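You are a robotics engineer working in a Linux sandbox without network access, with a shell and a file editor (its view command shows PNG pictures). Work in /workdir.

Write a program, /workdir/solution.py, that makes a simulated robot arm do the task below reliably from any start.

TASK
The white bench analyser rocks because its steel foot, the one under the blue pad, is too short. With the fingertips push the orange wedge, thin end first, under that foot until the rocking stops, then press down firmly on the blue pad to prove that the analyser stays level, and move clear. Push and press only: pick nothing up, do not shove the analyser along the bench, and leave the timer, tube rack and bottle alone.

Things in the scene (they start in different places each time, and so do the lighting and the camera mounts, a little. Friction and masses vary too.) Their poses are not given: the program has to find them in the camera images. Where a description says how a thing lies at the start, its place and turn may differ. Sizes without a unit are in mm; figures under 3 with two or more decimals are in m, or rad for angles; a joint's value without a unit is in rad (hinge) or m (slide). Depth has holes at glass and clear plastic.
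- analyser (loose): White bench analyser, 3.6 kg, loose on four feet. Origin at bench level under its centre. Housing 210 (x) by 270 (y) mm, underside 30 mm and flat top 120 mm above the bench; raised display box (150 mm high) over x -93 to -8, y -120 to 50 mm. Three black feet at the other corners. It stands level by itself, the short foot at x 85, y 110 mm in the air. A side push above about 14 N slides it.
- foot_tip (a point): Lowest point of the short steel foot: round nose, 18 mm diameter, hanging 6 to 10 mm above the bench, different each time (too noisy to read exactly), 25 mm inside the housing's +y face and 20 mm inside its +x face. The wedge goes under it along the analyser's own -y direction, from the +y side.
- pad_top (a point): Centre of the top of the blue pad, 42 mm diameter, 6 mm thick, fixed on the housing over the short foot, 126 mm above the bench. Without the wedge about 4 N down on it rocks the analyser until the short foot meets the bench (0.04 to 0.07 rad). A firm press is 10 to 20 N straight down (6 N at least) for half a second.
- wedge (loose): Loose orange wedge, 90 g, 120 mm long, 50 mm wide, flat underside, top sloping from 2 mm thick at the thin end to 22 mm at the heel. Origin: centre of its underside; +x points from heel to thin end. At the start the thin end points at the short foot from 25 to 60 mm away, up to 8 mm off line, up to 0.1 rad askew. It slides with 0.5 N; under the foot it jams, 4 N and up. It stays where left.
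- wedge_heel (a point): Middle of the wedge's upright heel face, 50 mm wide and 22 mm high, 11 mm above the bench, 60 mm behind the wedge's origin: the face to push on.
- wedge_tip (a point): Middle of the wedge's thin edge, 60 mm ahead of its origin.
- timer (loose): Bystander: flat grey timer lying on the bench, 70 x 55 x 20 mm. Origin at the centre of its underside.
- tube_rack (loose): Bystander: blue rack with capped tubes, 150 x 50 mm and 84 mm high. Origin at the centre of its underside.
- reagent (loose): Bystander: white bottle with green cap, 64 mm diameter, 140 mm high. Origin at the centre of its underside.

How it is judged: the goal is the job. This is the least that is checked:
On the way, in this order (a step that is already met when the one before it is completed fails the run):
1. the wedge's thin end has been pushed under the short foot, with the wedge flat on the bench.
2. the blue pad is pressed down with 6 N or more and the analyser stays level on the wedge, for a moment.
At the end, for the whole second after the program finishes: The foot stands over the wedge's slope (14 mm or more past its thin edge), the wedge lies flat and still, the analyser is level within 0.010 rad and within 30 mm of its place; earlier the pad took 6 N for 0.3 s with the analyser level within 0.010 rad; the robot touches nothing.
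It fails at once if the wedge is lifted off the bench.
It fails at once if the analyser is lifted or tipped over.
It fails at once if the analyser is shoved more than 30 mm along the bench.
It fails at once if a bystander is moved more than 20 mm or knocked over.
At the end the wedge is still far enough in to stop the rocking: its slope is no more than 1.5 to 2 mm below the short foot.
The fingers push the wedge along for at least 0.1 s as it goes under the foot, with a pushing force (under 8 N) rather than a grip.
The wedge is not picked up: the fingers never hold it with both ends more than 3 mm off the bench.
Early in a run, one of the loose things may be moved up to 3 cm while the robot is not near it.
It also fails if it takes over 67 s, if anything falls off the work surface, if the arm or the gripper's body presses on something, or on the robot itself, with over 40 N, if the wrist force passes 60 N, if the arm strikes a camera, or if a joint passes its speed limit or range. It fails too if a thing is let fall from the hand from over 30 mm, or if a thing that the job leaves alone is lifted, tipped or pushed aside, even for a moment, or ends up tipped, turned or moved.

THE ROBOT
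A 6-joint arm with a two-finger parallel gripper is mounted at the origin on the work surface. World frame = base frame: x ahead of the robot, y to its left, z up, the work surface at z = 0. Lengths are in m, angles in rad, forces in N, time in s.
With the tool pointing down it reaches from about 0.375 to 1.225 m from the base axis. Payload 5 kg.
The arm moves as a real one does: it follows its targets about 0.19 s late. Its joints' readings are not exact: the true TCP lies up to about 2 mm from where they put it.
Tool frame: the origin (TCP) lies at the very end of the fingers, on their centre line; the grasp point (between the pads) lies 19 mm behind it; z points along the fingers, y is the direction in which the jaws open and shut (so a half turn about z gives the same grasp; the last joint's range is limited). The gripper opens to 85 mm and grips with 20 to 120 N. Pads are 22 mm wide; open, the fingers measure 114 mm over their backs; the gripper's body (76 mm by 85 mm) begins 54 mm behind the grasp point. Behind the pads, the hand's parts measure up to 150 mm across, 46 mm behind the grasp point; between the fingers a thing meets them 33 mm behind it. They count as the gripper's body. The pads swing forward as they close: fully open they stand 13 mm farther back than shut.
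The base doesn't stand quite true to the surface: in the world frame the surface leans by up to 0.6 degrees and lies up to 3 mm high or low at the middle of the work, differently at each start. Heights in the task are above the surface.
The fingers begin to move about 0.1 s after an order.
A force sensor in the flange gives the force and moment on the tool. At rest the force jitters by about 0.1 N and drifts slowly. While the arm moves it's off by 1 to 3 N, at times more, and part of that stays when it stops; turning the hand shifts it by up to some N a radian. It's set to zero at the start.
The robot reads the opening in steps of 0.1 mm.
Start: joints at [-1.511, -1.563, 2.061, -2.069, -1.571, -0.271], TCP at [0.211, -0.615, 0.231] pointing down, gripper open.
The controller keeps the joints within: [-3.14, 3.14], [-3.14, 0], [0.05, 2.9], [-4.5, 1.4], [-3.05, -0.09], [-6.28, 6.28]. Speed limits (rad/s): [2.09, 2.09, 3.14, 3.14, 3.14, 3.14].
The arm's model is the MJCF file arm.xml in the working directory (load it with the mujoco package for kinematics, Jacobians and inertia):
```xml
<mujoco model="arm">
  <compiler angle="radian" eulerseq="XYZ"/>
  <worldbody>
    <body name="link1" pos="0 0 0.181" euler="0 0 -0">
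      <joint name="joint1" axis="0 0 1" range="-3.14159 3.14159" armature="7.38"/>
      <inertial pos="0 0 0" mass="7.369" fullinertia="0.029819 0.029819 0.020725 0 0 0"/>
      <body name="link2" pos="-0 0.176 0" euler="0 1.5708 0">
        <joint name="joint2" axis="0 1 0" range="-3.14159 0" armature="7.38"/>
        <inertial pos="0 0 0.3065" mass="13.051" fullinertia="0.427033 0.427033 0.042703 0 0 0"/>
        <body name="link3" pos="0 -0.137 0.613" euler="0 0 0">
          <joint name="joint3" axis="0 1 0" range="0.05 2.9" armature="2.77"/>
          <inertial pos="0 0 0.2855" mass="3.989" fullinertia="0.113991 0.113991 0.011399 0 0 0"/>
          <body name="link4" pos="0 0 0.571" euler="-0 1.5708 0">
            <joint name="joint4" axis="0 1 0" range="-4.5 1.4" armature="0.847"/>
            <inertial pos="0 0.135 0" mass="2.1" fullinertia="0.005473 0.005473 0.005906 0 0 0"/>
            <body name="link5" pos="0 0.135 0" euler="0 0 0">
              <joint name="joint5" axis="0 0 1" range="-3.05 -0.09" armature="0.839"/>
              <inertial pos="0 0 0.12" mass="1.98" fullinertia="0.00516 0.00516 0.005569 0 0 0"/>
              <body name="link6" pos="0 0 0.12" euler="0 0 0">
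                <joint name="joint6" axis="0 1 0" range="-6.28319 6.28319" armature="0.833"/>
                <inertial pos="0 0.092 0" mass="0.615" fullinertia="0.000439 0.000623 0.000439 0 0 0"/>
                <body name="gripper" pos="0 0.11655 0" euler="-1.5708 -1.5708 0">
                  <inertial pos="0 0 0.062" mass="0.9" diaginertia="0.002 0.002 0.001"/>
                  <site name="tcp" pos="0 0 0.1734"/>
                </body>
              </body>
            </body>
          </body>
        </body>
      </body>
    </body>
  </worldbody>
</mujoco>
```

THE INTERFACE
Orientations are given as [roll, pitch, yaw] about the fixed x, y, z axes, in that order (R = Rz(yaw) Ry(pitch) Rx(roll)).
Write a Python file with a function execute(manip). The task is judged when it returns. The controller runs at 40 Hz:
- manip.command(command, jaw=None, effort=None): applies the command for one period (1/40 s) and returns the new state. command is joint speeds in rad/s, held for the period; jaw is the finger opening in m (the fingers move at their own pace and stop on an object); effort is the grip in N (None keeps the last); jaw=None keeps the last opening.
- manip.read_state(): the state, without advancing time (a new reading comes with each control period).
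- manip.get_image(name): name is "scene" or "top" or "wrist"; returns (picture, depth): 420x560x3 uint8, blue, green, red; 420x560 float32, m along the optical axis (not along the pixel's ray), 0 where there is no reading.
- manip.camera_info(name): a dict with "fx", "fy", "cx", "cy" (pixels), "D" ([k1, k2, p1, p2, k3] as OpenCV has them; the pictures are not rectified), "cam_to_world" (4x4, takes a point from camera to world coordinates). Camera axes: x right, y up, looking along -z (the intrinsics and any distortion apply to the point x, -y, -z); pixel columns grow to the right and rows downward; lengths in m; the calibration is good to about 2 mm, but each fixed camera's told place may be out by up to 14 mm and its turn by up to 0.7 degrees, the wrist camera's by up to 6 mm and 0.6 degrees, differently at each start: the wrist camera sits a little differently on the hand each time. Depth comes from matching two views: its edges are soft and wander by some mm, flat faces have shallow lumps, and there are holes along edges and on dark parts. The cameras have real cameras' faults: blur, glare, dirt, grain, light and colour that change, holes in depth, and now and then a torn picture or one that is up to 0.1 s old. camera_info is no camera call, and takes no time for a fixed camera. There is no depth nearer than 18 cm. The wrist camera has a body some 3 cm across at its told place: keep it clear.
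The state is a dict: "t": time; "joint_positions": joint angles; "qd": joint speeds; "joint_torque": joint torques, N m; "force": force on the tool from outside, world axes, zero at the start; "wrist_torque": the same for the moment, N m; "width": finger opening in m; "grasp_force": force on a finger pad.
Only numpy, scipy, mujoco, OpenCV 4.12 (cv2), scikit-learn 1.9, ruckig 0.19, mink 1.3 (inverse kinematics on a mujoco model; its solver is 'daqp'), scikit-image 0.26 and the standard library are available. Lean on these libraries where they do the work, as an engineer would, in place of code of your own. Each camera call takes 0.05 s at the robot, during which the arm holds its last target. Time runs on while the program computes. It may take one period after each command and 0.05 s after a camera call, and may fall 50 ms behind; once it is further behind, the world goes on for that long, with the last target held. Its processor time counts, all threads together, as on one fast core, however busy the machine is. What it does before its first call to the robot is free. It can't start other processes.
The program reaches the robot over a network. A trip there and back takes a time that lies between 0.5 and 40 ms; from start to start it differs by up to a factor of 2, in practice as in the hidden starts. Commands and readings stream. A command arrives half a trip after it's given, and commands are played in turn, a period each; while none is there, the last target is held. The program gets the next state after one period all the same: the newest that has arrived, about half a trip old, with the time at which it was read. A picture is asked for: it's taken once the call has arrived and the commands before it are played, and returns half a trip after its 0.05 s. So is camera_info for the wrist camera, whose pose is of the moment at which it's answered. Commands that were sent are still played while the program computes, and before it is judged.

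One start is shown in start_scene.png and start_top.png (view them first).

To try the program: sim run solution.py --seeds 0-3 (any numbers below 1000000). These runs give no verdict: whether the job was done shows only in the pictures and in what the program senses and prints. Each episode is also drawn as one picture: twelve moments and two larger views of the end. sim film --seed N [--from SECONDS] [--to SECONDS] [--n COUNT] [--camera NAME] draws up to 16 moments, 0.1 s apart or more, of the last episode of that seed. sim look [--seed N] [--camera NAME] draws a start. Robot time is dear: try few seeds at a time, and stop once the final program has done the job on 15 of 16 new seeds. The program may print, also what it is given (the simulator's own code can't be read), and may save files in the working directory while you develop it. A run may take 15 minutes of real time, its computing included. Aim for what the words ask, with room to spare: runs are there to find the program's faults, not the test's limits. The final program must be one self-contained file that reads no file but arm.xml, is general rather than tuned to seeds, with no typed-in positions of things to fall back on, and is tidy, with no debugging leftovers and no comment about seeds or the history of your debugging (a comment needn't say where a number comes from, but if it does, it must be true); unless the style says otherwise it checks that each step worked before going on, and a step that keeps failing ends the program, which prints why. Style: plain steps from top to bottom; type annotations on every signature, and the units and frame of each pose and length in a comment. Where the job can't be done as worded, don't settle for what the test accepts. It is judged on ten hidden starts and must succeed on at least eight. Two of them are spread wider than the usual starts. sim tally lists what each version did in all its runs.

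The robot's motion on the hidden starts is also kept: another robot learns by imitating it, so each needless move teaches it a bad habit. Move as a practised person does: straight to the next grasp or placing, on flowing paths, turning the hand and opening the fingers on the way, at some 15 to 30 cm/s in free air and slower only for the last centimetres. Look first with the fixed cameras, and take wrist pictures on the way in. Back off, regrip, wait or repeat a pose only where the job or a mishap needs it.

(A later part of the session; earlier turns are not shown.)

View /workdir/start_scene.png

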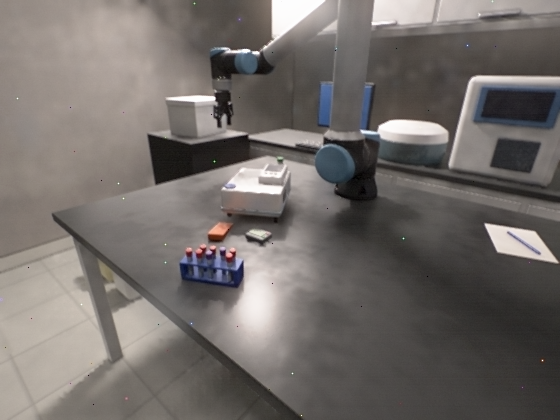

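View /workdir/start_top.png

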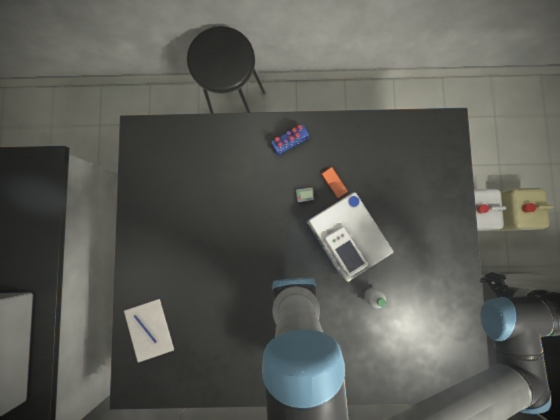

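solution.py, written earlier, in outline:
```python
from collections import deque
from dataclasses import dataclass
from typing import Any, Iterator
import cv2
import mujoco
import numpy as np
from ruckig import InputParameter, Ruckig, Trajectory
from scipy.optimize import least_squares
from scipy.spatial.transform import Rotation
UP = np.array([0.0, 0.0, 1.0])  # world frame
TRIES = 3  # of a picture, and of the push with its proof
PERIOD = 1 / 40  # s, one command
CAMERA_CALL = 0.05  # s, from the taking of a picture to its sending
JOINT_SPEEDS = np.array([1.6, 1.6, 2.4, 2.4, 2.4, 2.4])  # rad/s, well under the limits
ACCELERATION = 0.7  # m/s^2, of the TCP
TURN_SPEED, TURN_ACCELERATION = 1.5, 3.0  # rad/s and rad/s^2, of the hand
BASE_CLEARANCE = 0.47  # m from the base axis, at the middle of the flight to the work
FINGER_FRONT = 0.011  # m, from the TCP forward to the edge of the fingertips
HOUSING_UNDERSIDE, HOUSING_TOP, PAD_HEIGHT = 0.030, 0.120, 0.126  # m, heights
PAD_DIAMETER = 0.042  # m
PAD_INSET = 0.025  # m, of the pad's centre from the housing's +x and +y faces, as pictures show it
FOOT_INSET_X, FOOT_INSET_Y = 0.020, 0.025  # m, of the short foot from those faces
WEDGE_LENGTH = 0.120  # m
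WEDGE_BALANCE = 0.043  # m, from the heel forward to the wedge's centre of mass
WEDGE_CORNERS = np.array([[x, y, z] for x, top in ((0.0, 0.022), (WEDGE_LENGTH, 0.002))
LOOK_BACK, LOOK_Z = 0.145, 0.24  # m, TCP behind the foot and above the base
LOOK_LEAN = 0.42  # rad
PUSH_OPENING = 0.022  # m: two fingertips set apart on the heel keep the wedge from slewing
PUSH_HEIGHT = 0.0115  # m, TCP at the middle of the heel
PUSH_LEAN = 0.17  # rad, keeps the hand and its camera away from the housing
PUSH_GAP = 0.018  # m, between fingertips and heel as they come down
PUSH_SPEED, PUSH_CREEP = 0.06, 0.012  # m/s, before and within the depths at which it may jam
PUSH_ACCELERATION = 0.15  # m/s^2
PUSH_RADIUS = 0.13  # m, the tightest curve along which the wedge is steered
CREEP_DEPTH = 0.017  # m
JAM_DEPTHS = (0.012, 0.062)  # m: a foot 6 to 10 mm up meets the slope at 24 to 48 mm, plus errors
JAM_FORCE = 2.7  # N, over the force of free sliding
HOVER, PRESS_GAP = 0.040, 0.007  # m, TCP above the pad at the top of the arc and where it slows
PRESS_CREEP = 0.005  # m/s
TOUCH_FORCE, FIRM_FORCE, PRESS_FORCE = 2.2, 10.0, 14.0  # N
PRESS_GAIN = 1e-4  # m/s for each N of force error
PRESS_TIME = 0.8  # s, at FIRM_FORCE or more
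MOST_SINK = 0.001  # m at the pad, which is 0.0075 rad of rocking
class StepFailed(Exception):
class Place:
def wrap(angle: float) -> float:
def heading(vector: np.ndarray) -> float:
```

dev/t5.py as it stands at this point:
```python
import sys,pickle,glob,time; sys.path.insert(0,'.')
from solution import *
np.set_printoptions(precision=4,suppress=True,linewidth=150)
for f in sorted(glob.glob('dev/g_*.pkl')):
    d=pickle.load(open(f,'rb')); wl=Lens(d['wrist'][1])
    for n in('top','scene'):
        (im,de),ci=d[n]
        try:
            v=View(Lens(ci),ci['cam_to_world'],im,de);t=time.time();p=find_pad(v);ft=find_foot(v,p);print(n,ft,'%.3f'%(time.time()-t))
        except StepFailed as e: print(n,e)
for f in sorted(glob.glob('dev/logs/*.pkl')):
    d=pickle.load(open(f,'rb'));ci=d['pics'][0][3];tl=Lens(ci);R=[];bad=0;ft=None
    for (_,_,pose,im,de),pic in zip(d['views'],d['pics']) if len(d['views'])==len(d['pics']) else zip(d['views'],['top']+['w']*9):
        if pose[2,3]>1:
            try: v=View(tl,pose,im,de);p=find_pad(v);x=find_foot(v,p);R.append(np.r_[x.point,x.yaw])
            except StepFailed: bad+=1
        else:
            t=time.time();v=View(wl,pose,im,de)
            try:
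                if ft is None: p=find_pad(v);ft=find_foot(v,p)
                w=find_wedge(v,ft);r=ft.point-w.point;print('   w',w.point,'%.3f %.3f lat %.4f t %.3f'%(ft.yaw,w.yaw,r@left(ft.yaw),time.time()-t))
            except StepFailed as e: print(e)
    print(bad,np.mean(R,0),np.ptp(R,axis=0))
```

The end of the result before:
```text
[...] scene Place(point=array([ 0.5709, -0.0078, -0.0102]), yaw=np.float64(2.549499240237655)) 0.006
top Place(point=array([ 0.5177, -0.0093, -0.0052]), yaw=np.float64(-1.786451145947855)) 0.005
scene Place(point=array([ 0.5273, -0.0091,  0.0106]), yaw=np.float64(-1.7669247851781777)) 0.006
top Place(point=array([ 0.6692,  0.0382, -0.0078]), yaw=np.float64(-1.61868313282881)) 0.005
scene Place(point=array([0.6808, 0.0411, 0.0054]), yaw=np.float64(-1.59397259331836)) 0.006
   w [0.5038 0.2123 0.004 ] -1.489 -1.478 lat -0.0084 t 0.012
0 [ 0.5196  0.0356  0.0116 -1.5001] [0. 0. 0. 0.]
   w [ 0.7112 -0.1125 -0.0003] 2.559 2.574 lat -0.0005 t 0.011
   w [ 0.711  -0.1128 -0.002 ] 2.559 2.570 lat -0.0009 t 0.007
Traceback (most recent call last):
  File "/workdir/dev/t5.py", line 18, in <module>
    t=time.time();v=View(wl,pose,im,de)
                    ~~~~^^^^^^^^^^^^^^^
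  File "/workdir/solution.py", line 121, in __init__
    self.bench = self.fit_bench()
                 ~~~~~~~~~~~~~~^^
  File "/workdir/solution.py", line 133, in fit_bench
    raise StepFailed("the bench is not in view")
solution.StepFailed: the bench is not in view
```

```bash
cd /workdir; sed -i 's/t=time.time();v=View(wl,pose,im,de)/t=time.time()\n            if pose[2,3]<.19: continue\n            v=View(wl,pose,im,de)/' dev/t5.py; python3 dev/t5.py | tail -22
cat > dev/mock.py <<'E'
import sys,pickle,glob; sys.path.insert(0,'.')
import solution as S, numpy as np
from solution import *
np.set_printoptions(precision=3,suppress=True,linewidth=170)
W=pickle.load(open(sorted(glob.glob('dev/g_*.pkl'))[0],'rb'))['wrist'][1]
_L=Lens(W); S.Lens=lambda i:_L
class M:
    def __init__(s): s.q=np.array([-1.511,-1.563,2.061,-2.069,-1.571,-0.271]);s.T=[s.q.copy()]*4;s.log=[];s.a=None;s.F=np.zeros(3)
    def camera_info(s,n): return W
    def read_state(s): return dict(joint_positions=s.q.copy(),qd=np.zeros(6),force=s.F,t=len(s.log)/40)
    def command(s,c,jaw=None):
        s.T.append(s.T[-1]+c/40); s.q=s.q+(s.T[-4]-s.q)*.22; fr=s.a.tool_frame(s.q);p=fr[:3,3];y=heading(fr[:3,0])
        d=.131-(s.foot.point-p)@ahead(y); s.F=np.zeros(3)
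        if p[2]<.022 and d>s.jam: s.F=-2000*(d-s.jam)*ahead(y)
        if np.linalg.norm((p-s.foot.point)[:2])<.02 and p[2]<.126: s.F=22000*(.126-p[2])*UP
        s.log.append(np.r_[c,s.q,p,(fr@s.a.mount)[:3,3],s.F]); return s.read_state()
def run(x,y,yaw,along=.045,lat=0,jam=.048):
    m=M();a=Arm(m);m.a=a;a.look=lambda:None;m.foot=foot=Place(np.array([x,y,0.]),yaw);m.jam=jam
    w=Place(foot.point-(along+.12)*ahead(yaw)+lat*left(yaw),yaw)
    S.find_pad=lambda v:foot.point+.126*UP-.005*left(yaw);S.find_foot=lambda v,p:foot;S.find_wedge=lambda v,f:w
    try: wedge_and_prove(a,foot);a.play()
    except StepFailed as e: print('FAIL',e)
    L=np.array(m.log); return L,foot,w
if __name__=='__main__':
  for x,y in((.42,.0),(.45,.25),(.45,-.3),(.75,.0),(.7,.3)):
    for yaw in np.linspace(-np.pi,np.pi,8,endpoint=False):
        L,f,w=run(x,y,yaw); print(x,y,'%.2f r %.2f T %.1f'%(yaw,np.linalg.norm(w.point),len(L)/40),np.abs(L[:,:6]).max(0),'q3 %.2f q5 %.2f %.2f'%(L[:,8].max(),L[:,10].min(),L[:,10].max()),'rmin %.2f'%np.linalg.norm(L[:,12:14],axis=1).min())
  L,f,w=run(.55,0,1.5,lat=.03)
  sp=np.linalg.norm(np.diff(L[:,12:15],axis=0),axis=1)*40
  for i in range(90,len(L)-1,4): r=L[i,12:15]-f.point;c=L[i,15:18]-f.point;print('%.1f back %.3f lat %.3f z %.3f cam %.3f %.3f sp %.3f'%(i/40,-r@ahead(1.5),r@left(1.5),r[2],-c@ahead(1.5),c[2],sp[i]),L[i,18:])
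E
python3 dev/mock.py
```

```text
   w [0.5038 0.2123 0.004 ] -1.489 -1.478 lat -0.0084 t 0.017
0 [ 0.5196  0.0356  0.0116 -1.5001] [0. 0. 0. 0.]
   w [ 0.7112 -0.1125 -0.0003] 2.559 2.574 lat -0.0005 t 0.013
   w [ 0.711  -0.1128 -0.002 ] 2.559 2.570 lat -0.0009 t 0.008
   w [ 0.6362 -0.0653  0.0014] 2.559 2.579 lat -0.0023 t 0.006
0 [ 0.5516  0.0111 -0.0094  2.5655] [0. 0. 0. 0.]
   w [ 0.395  -0.1692 -0.0026] 0.864 0.828 lat -0.0078 t 0.013
   w [ 0.4317 -0.1293 -0.0022] 0.864 0.829 lat -0.0058 t 0.007
   w [ 0.4428 -0.1164 -0.0008] 0.864 0.849 lat -0.0057 t 0.006
0 [ 0.5134 -0.0482  0.0056  0.8865] [0. 0. 0. 0.]
0 [ 0.5354 -0.0084 -0.001  -1.2463] [0.0014 0.0013 0.0003 0.0242]
0 [ 0.4973 -0.0115 -0.0043  0.8687] [0.0001 0.0018 0.0003 0.0171]
0 [0.4616 0.1365 0.0053 1.5644] [0.0033 0.0017 0.0003 0.0212]
0 [ 0.5984 -0.0274  0.0014 -1.2555] [0.0001 0.0001 0.0004 0.02  ]
0 [0.4266 0.0336 0.0051 2.0948] [0.0015 0.0009 0.0003 0.0204]
0 [ 0.6468  0.0247 -0.0009 -0.7594] [0.0006 0.0018 0.0003 0.0238]
0 [ 0.5922  0.0322  0.0045 -0.4987] [0.0014 0.0033 0.0002 0.0125]
0 [ 0.5316 -0.0788 -0.004   1.4502] [0.0003 0.0002 0.0002 0.0245]
0 [ 0.5443  0.0752 -0.0097 -1.0256] [0.0001 0.0006 0.0002 0.0219]
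0 [ 0.5802  0.1458 -0.0027 -1.3533] [0.0007 0.0007 0.0003 0.0171]
0 [ 0.6005 -0.055   0.0166 -1.3829] [0.0011 0.0012 0.0003 0.0159]
0 [ 0.675   0.0399  0.0111 -1.4114] [0.0019 0.0002 0.0002 0.0203]
FAIL the analyser still rocks under the press
0.42 0.0 -3.14 r 0.58 T 12.0 [0.664 0.637 0.496 0.646 0.314 1.313] q3 2.52 q5 -1.67 -1.39 rmin 0.42
FAIL the analyser still rocks under the press
0.42 0.0 -2.36 r 0.55 T 11.7 [0.778 0.566 0.381 0.656 0.304 1.215] q3 2.53 q5 -1.89 -1.57 rmin 0.42
FAIL the analyser still rocks under the press
0.42 0.0 -1.57 r 0.45 T 11.7 [0.954 0.586 0.361 0.806 0.374 1.098] q3 2.62 q5 -1.98 -1.56 rmin 0.40
FAIL the analyser still rocks under the press
0.42 0.0 -0.79 r 0.32 T 11.5 [1.569 0.831 0.488 1.109 0.52  1.3  ] q3 2.87 q5 -1.88 -1.51 rmin 0.30
FAIL the place is out of the arm's reach
0.42 0.0 0.00 r 0.26 T 2.2 [1.6   1.266 0.511 2.4   0.283 2.325] q3 2.59 q5 -1.57 -1.23 rmin 0.28
FAIL the analyser still rocks under the press
0.42 0.0 0.79 r 0.32 T 10.8 [0.938 0.729 0.497 1.027 0.375 1.128] q3 2.85 q5 -1.57 -1.21 rmin 0.31
FAIL the analyser still rocks under the press
0.42 0.0 1.57 r 0.45 T 10.9 [0.68  0.55  0.393 0.784 0.288 1.366] q3 2.61 q5 -1.57 -1.30 rmin 0.42
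FAIL the analyser still rocks under the press
0.42 0.0 2.36 r 0.55 T 11.4 [0.654 0.525 0.375 0.68  0.222 1.31 ] q3 2.52 q5 -1.57 -1.35 rmin 0.42
FAIL the analyser still rocks under the press
0.45 0.25 -3.14 r 0.66 T 12.3 [0.677 0.495 0.482 0.61  0.23  1.084] q3 2.37 q5 -1.57 -1.36 rmin 0.47
FAIL the analyser still rocks under the press
0.45 0.25 -2.36 r 0.67 T 12.6 [0.727 0.537 0.526 0.585 0.202 1.049] q3 2.38 q5 -1.85 -1.57 rmin 0.47
FAIL the analyser still rocks under the press
0.45 0.25 -1.57 r 0.61 T 12.7 [0.729 0.411 0.375 0.582 0.341 0.826] q3 2.40 q5 -1.92 -1.57 rmin 0.47
FAIL the analyser still rocks under the press
0.45 0.25 -0.79 r 0.50 T 12.6 [0.922 0.531 0.268 0.72  0.353 0.8  ] q3 2.53 q5 -1.99 -1.56 rmin 0.43
FAIL the analyser still rocks under the press
0.45 0.25 0.00 r 0.38 T 12.1 [1.425 0.711 0.467 0.939 0.382 0.956] q3 2.84 q5 -1.71 -1.44 rmin 0.33
FAIL the analyser still rocks under the press
0.45 0.25 0.79 r 0.36 T 11.7 [1.041 0.771 0.512 0.968 0.288 0.646] q3 2.89 q5 -1.57 -1.17 rmin 0.33
FAIL the analyser still rocks under the press
0.45 0.25 1.57 r 0.46 T 11.6 [0.724 0.55  0.351 0.765 0.368 0.835] q3 2.60 q5 -1.57 -1.19 rmin 0.43
FAIL the analyser still rocks under the press
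0.45 0.25 2.36 r 0.58 T 11.9 [0.671 0.424 0.388 0.632 0.258 1.002] q3 2.39 q5 -1.57 -1.30 rmin 0.47
FAIL the analyser still rocks under the press
0.45 -0.3 -3.14 r 0.68 T 10.7 [0.662 0.487 0.521 0.747 0.388 1.778] q3 2.34 q5 -1.87 -1.57 rmin 0.54
FAIL the analyser still rocks under the press
0.45 -0.3 -2.36 r 0.60 T 10.8 [0.716 0.426 0.36  0.595 0.372 1.328] q3 2.37 q5 -1.97 -1.57 rmin 0.54
FAIL the analyser still rocks under the press
0.45 -0.3 -1.57 r 0.47 T 10.8 [0.876 0.564 0.424 0.755 0.43  1.02 ] q3 2.60 q5 -1.94 -1.56 rmin 0.46
FAIL the analyser still rocks under the press
0.45 -0.3 -0.79 r 0.38 T 10.5 [0.493 0.741 0.543 0.924 0.109 0.232] q3 2.87 q5 -1.57 -1.46 rmin 0.35
FAIL the analyser still rocks under the press
0.45 -0.3 0.00 r 0.41 T 10.1 [0.598 0.62  0.546 0.841 0.483 1.188] q3 2.75 q5 -1.57 -1.15 rmin 0.40
FAIL the analyser still rocks under the press
0.45 -0.3 0.79 r 0.53 T 10.4 [0.591 0.467 0.313 0.657 0.4   1.506] q3 2.45 q5 -1.57 -1.23 rmin 0.53
FAIL the analyser still rocks under the press
0.45 -0.3 1.57 r 0.65 T 10.9 [0.338 0.376 0.335 0.605 0.287 1.405] q3 2.33 q5 -1.57 -1.31 rmin 0.55
FAIL the analyser still rocks under the press
0.45 -0.3 2.36 r 0.70 T 11.4 [0.419 0.515 0.543 0.591 0.351 1.347] q3 2.33 q5 -1.61 -1.36 rmin 0.54
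FAIL the analyser still rocks under the press
0.75 0.0 -3.14 r 0.92 T 12.2 [0.467 0.46  0.67  0.592 0.349 1.02 ] q3 2.19 q5 -1.64 -1.36 rmin 0.60
FAIL the analyser still rocks under the press
0.75 0.0 -2.36 r 0.87 T 12.3 [0.624 0.42  0.636 0.483 0.285 0.952] q3 2.25 q5 -1.88 -1.57 rmin 0.57
FAIL the analyser still rocks under the press
0.75 0.0 -1.57 r 0.77 T 12.2 [0.673 0.372 0.466 0.451 0.368 0.759] q3 2.33 q5 -1.99 -1.57 rmin 0.53
FAIL the analyser still rocks under the press
0.75 0.0 -0.79 r 0.64 T 11.9 [0.696 0.388 0.41  0.544 0.234 0.514] q3 2.40 q5 -1.87 -1.56 rmin 0.50
FAIL the analyser still rocks under the press
0.75 0.0 0.00 r 0.58 T 11.5 [0.57  0.429 0.62  0.639 0.107 0.202] q3 2.51 q5 -1.57 -1.42 rmin 0.51
FAIL the analyser still rocks under the press
0.75 0.0 0.79 r 0.64 T 11.3 [0.427 0.381 0.427 0.526 0.347 0.548] q3 2.32 q5 -1.57 -1.16 rmin 0.56
FAIL the analyser still rocks under the press
0.75 0.0 1.57 r 0.77 T 11.4 [0.407 0.385 0.499 0.464 0.34  0.798] q3 2.21 q5 -1.57 -1.22 rmin 0.60
FAIL the analyser still rocks under the press
0.75 0.0 2.36 r 0.87 T 11.8 [0.421 0.46  0.69  0.537 0.194 0.898] q3 2.17 q5 -1.57 -1.31 rmin 0.61
FAIL the analyser still rocks under the press
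0.7 0.3 -3.14 r 0.92 T 12.8 [0.523 0.485 0.744 0.586 0.251 0.841] q3 2.30 q5 -1.57 -1.33 rmin 0.52
FAIL the analyser still rocks under the press
0.7 0.3 -2.36 r 0.92 T 13.0 [0.708 0.449 0.696 0.537 0.185 0.981] q3 2.35 q5 -1.83 -1.57 rmin 0.49
FAIL the analyser still rocks under the press
0.7 0.3 -1.57 r 0.84 T 13.0 [0.775 0.414 0.577 0.423 0.348 0.847] q3 2.41 q5 -1.94 -1.57 rmin 0.46
FAIL the analyser still rocks under the press
0.7 0.3 -0.79 r 0.72 T 12.8 [0.74  0.356 0.353 0.478 0.337 0.601] q3 2.42 q5 -1.97 -1.56 rmin 0.47
FAIL the analyser still rocks under the press
0.7 0.3 0.00 r 0.61 T 12.4 [0.686 0.409 0.562 0.649 0.104 0.311] q3 2.46 q5 -1.68 -1.53 rmin 0.47
FAIL the analyser still rocks under the press
0.7 0.3 0.79 r 0.61 T 12.1 [0.588 0.406 0.578 0.559 0.254 0.389] q3 2.45 q5 -1.57 -1.25 rmin 0.47
FAIL the analyser still rocks under the press
0.7 0.3 1.57 r 0.71 T 12.1 [0.511 0.395 0.422 0.479 0.368 0.609] q3 2.36 q5 -1.57 -1.16 rmin 0.51
FAIL the analyser still rocks under the press
0.7 0.3 2.36 r 0.84 T 12.4 [0.494 0.459 0.645 0.495 0.273 0.729] q3 2.31 q5 -1.57 -1.26 rmin 0.53
FAIL the analyser still rocks under the press
2.2 back 0.186 lat 0.024 z 0.239 cam 0.177 0.398 sp 0.221 [0. 0. 0.]
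2.4 back 0.169 lat 0.014 z 0.240 cam 0.162 0.398 sp 0.164 [0. 0. 0.]
2.5 back 0.157 lat 0.007 z 0.240 cam 0.151 0.398 sp 0.104 [0. 0. 0.]
2.5 back 0.150 lat 0.003 z 0.240 cam 0.145 0.398 sp 0.047 [0. 0. 0.]
2.6 back 0.147 lat 0.001 z 0.240 cam 0.142 0.398 sp 0.017 [0. 0. 0.]
2.8 back 0.146 lat 0.000 z 0.240 cam 0.141 0.398 sp 0.010 [0. 0. 0.]
2.9 back 0.146 lat 0.000 z 0.238 cam 0.141 0.396 sp 0.050 [0. 0. 0.]
3.0 back 0.147 lat 0.001 z 0.231 cam 0.141 0.389 sp 0.111 [0. 0. 0.]
3.0 back 0.150 lat 0.003 z 0.218 cam 0.142 0.376 sp 0.164 [0. 0. 0.]
3.1 back 0.154 lat 0.005 z 0.201 cam 0.142 0.359 sp 0.187 [0. 0. 0.]
3.2 back 0.158 lat 0.007 z 0.182 cam 0.143 0.340 sp 0.195 [0. 0. 0.]
3.4 back 0.162 lat 0.010 z 0.163 cam 0.144 0.321 sp 0.198 [0. 0. 0.]
3.5 back 0.166 lat 0.012 z 0.144 cam 0.145 0.301 sp 0.200 [0. 0. 0.]
3.5 back 0.170 lat 0.015 z 0.125 cam 0.146 0.281 sp 0.200 [0. 0. 0.]
3.6 back 0.174 lat 0.017 z 0.105 cam 0.147 0.261 sp 0.200 [0. 0. 0.]
3.8 back 0.178 lat 0.020 z 0.086 cam 0.147 0.241 sp 0.200 [0. 0. 0.]
3.9 back 0.182 lat 0.022 z 0.066 cam 0.148 0.221 sp 0.200 [0. 0. 0.]
4.0 back 0.187 lat 0.025 z 0.047 cam 0.149 0.201 sp 0.184 [0. 0. 0.]
4.0 back 0.190 lat 0.027 z 0.031 cam 0.150 0.184 sp 0.136 [0. 0. 0.]
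4.2 back 0.192 lat 0.029 z 0.020 cam 0.150 0.173 sp 0.075 [0. 0. 0.]
4.2 back 0.193 lat 0.029 z 0.015 cam 0.150 0.167 sp 0.029 [0. 0. 0.]
4.3 back 0.192 lat 0.030 z 0.013 cam 0.149 0.165 sp 0.022 [0. 0. 0.]
4.5 back 0.189 lat 0.030 z 0.012 cam 0.146 0.164 sp 0.035 [0. 0. 0.]
4.5 back 0.185 lat 0.030 z 0.012 cam 0.142 0.164 sp 0.050 [0. 0. 0.]
4.7 back 0.180 lat 0.030 z 0.012 cam 0.137 0.164 sp 0.056 [0. 0. 0.]
4.8 back 0.174 lat 0.031 z 0.012 cam 0.131 0.164 sp 0.061 [0. 0. 0.]
4.8 back 0.168 lat 0.033 z 0.012 cam 0.125 0.164 sp 0.063 [0. 0. 0.]
5.0 back 0.162 lat 0.034 z 0.012 cam 0.119 0.164 sp 0.063 [0. 0. 0.]
5.0 back 0.156 lat 0.036 z 0.011 cam 0.114 0.164 sp 0.062 [0. 0. 0.]
5.2 back 0.150 lat 0.037 z 0.011 cam 0.108 0.164 sp 0.062 [0. 0. 0.]
5.2 back 0.144 lat 0.037 z 0.011 cam 0.102 0.164 sp 0.061 [0. 0. 0.]
5.3 back 0.138 lat 0.037 z 0.011 cam 0.096 0.164 sp 0.061 [0. 0. 0.]
5.5 back 0.132 lat 0.037 z 0.011 cam 0.090 0.164 sp 0.061 [0. 0. 0.]
5.5 back 0.126 lat 0.036 z 0.011 cam 0.085 0.164 sp 0.060 [0. 0. 0.]
5.7 back 0.120 lat 0.035 z 0.011 cam 0.079 0.164 sp 0.053 [0. 0. 0.]
5.8 back 0.115 lat 0.034 z 0.011 cam 0.074 0.164 sp 0.041 [0. 0. 0.]
5.8 back 0.112 lat 0.034 z 0.011 cam 0.071 0.164 sp 0.026 [0. 0. 0.]
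6.0 back 0.109 lat 0.034 z 0.011 cam 0.069 0.164 sp 0.017 [0. 0. 0.]
6.0 back 0.108 lat 0.033 z 0.011 cam 0.067 0.164 sp 0.014 [0. 0. 0.]
6.2 back 0.107 lat 0.033 z 0.011 cam 0.066 0.164 sp 0.013 [0. 0. 0.]
6.2 back 0.105 lat 0.033 z 0.011 cam 0.065 0.164 sp 0.012 [0. 0. 0.]
6.3 back 0.104 lat 0.032 z 0.011 cam 0.064 0.164 sp 0.012 [0. 0. 0.]
6.5 back 0.103 lat 0.032 z 0.011 cam 0.062 0.164 sp 0.012 [0. 0. 0.]
6.5 back 0.102 lat 0.032 z 0.011 cam 0.061 0.164 sp 0.012 [0. 0. 0.]
6.7 back 0.101 lat 0.032 z 0.011 cam 0.060 0.164 sp 0.012 [0. 0. 0.]
6.8 back 0.099 lat 0.031 z 0.011 cam 0.059 0.164 sp 0.012 [0. 0. 0.]
6.8 back 0.098 lat 0.031 z 0.011 cam 0.058 0.164 sp 0.012 [0. 0. 0.]
7.0 back 0.097 lat 0.031 z 0.011 cam 0.057 0.164 sp 0.012 [0. 0. 0.]
7.0 back 0.096 lat 0.031 z 0.011 cam 0.056 0.164 sp 0.012 [0. 0. 0.]
7.2 back 0.095 lat 0.030 z 0.011 cam 0.054 0.164 sp 0.012 [0. 0. 0.]
7.2 back 0.094 lat 0.030 z 0.011 cam 0.053 0.164 sp 0.012 [0. 0. 0.]
7.3 back 0.092 lat 0.030 z 0.011 cam 0.052 0.164 sp 0.012 [0. 0. 0.]
7.5 back 0.091 lat 0.029 z 0.011 cam 0.051 0.164 sp 0.012 [0. 0. 0.]
7.5 back 0.090 lat 0.029 z 0.011 cam 0.050 0.164 sp 0.012 [0. 0. 0.]
7.7 back 0.089 lat 0.029 z 0.011 cam 0.049 0.164 sp 0.012 [0. 0. 0.]
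7.8 back 0.088 lat 0.029 z 0.011 cam 0.048 0.164 sp 0.012 [0. 0. 0.]
7.8 back 0.087 lat 0.028 z 0.011 cam 0.046 0.164 sp 0.012 [0. 0. 0.]
8.0 back 0.085 lat 0.028 z 0.011 cam 0.045 0.164 sp 0.012 [0. 0. 0.]
8.1 back 0.084 lat 0.028 z 0.011 cam 0.044 0.164 sp 0.012 [0. 0. 0.]
8.2 back 0.083 lat 0.027 z 0.011 cam 0.043 0.164 sp 0.012 [0. 0. 0.]
8.2 back 0.082 lat 0.027 z 0.011 cam 0.042 0.164 sp 0.012 [0. 0. 0.]
8.3 back 0.081 lat 0.027 z 0.011 cam 0.041 0.164 sp 0.012 [0. 0. 0.]
8.4 back 0.080 lat 0.026 z 0.011 cam 0.040 0.164 sp 0.012 [0. 0. 0.]
8.6 back 0.078 lat 0.026 z 0.011 cam 0.038 0.164 sp 0.012 [-0.224 -0.554 -0.   ]
8.7 back 0.077 lat 0.026 z 0.011 cam 0.037 0.164 sp 0.012 [-1.125 -2.776 -0.   ]
8.8 back 0.076 lat 0.025 z 0.011 cam 0.036 0.164 sp 0.005 [-2.031 -4.997 -0.   ]
8.8 back 0.076 lat 0.026 z 0.011 cam 0.036 0.164 sp 0.003 [-1.979 -4.861 -0.   ]
8.9 back 0.076 lat 0.026 z 0.011 cam 0.036 0.164 sp 0.001 [-1.836 -4.506 -0.   ]
9.1 back 0.076 lat 0.026 z 0.011 cam 0.036 0.164 sp 0.002 [-1.78  -4.368 -0.   ]
9.2 back 0.077 lat 0.026 z 0.012 cam 0.037 0.164 sp 0.025 [-1.182 -2.9   -0.   ]
9.2 back 0.081 lat 0.027 z 0.012 cam 0.041 0.164 sp 0.046 [0. 0. 0.]
9.3 back 0.085 lat 0.028 z 0.012 cam 0.045 0.164 sp 0.031 [0. 0. 0.]
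9.4 back 0.087 lat 0.029 z 0.014 cam 0.047 0.166 sp 0.052 [0. 0. 0.]
9.6 back 0.087 lat 0.029 z 0.021 cam 0.047 0.174 sp 0.110 [0. 0. 0.]
9.7 back 0.088 lat 0.029 z 0.035 cam 0.048 0.187 sp 0.175 [0. 0. 0.]
9.8 back 0.088 lat 0.029 z 0.054 cam 0.048 0.207 sp 0.221 [0. 0. 0.]
9.8 back 0.088 lat 0.029 z 0.077 cam 0.048 0.229 sp 0.239 [0. 0. 0.]
9.9 back 0.088 lat 0.029 z 0.101 cam 0.048 0.254 sp 0.241 [0. 0. 0.]
10.1 back 0.086 lat 0.028 z 0.124 cam 0.045 0.276 sp 0.213 [0. 0. 0.]
10.2 back 0.079 lat 0.025 z 0.143 cam 0.037 0.295 sp 0.187 [0. 0. 0.]
10.2 back 0.067 lat 0.021 z 0.156 cam 0.021 0.306 sp 0.184 [0. 0. 0.]
10.3 back 0.051 lat 0.014 z 0.162 cam 0.000 0.311 sp 0.189 [0. 0. 0.]
10.4 back 0.033 lat 0.008 z 0.164 cam -0.022 0.311 sp 0.177 [0. 0. 0.]
10.6 back 0.018 lat 0.002 z 0.165 cam -0.041 0.311 sp 0.133 [0. 0. 0.]
10.7 back 0.008 lat -0.002 z 0.165 cam -0.054 0.309 sp 0.074 [0. 0. 0.]
10.8 back 0.003 lat -0.004 z 0.163 cam -0.060 0.306 sp 0.055 [0. 0. 0.]
10.8 back 0.001 lat -0.005 z 0.157 cam -0.063 0.300 sp 0.063 [0. 0. 0.]
10.9 back 0.000 lat -0.005 z 0.151 cam -0.063 0.294 sp 0.067 [0. 0. 0.]
11.1 back 0.000 lat -0.005 z 0.144 cam -0.064 0.287 sp 0.067 [0. 0. 0.]
```

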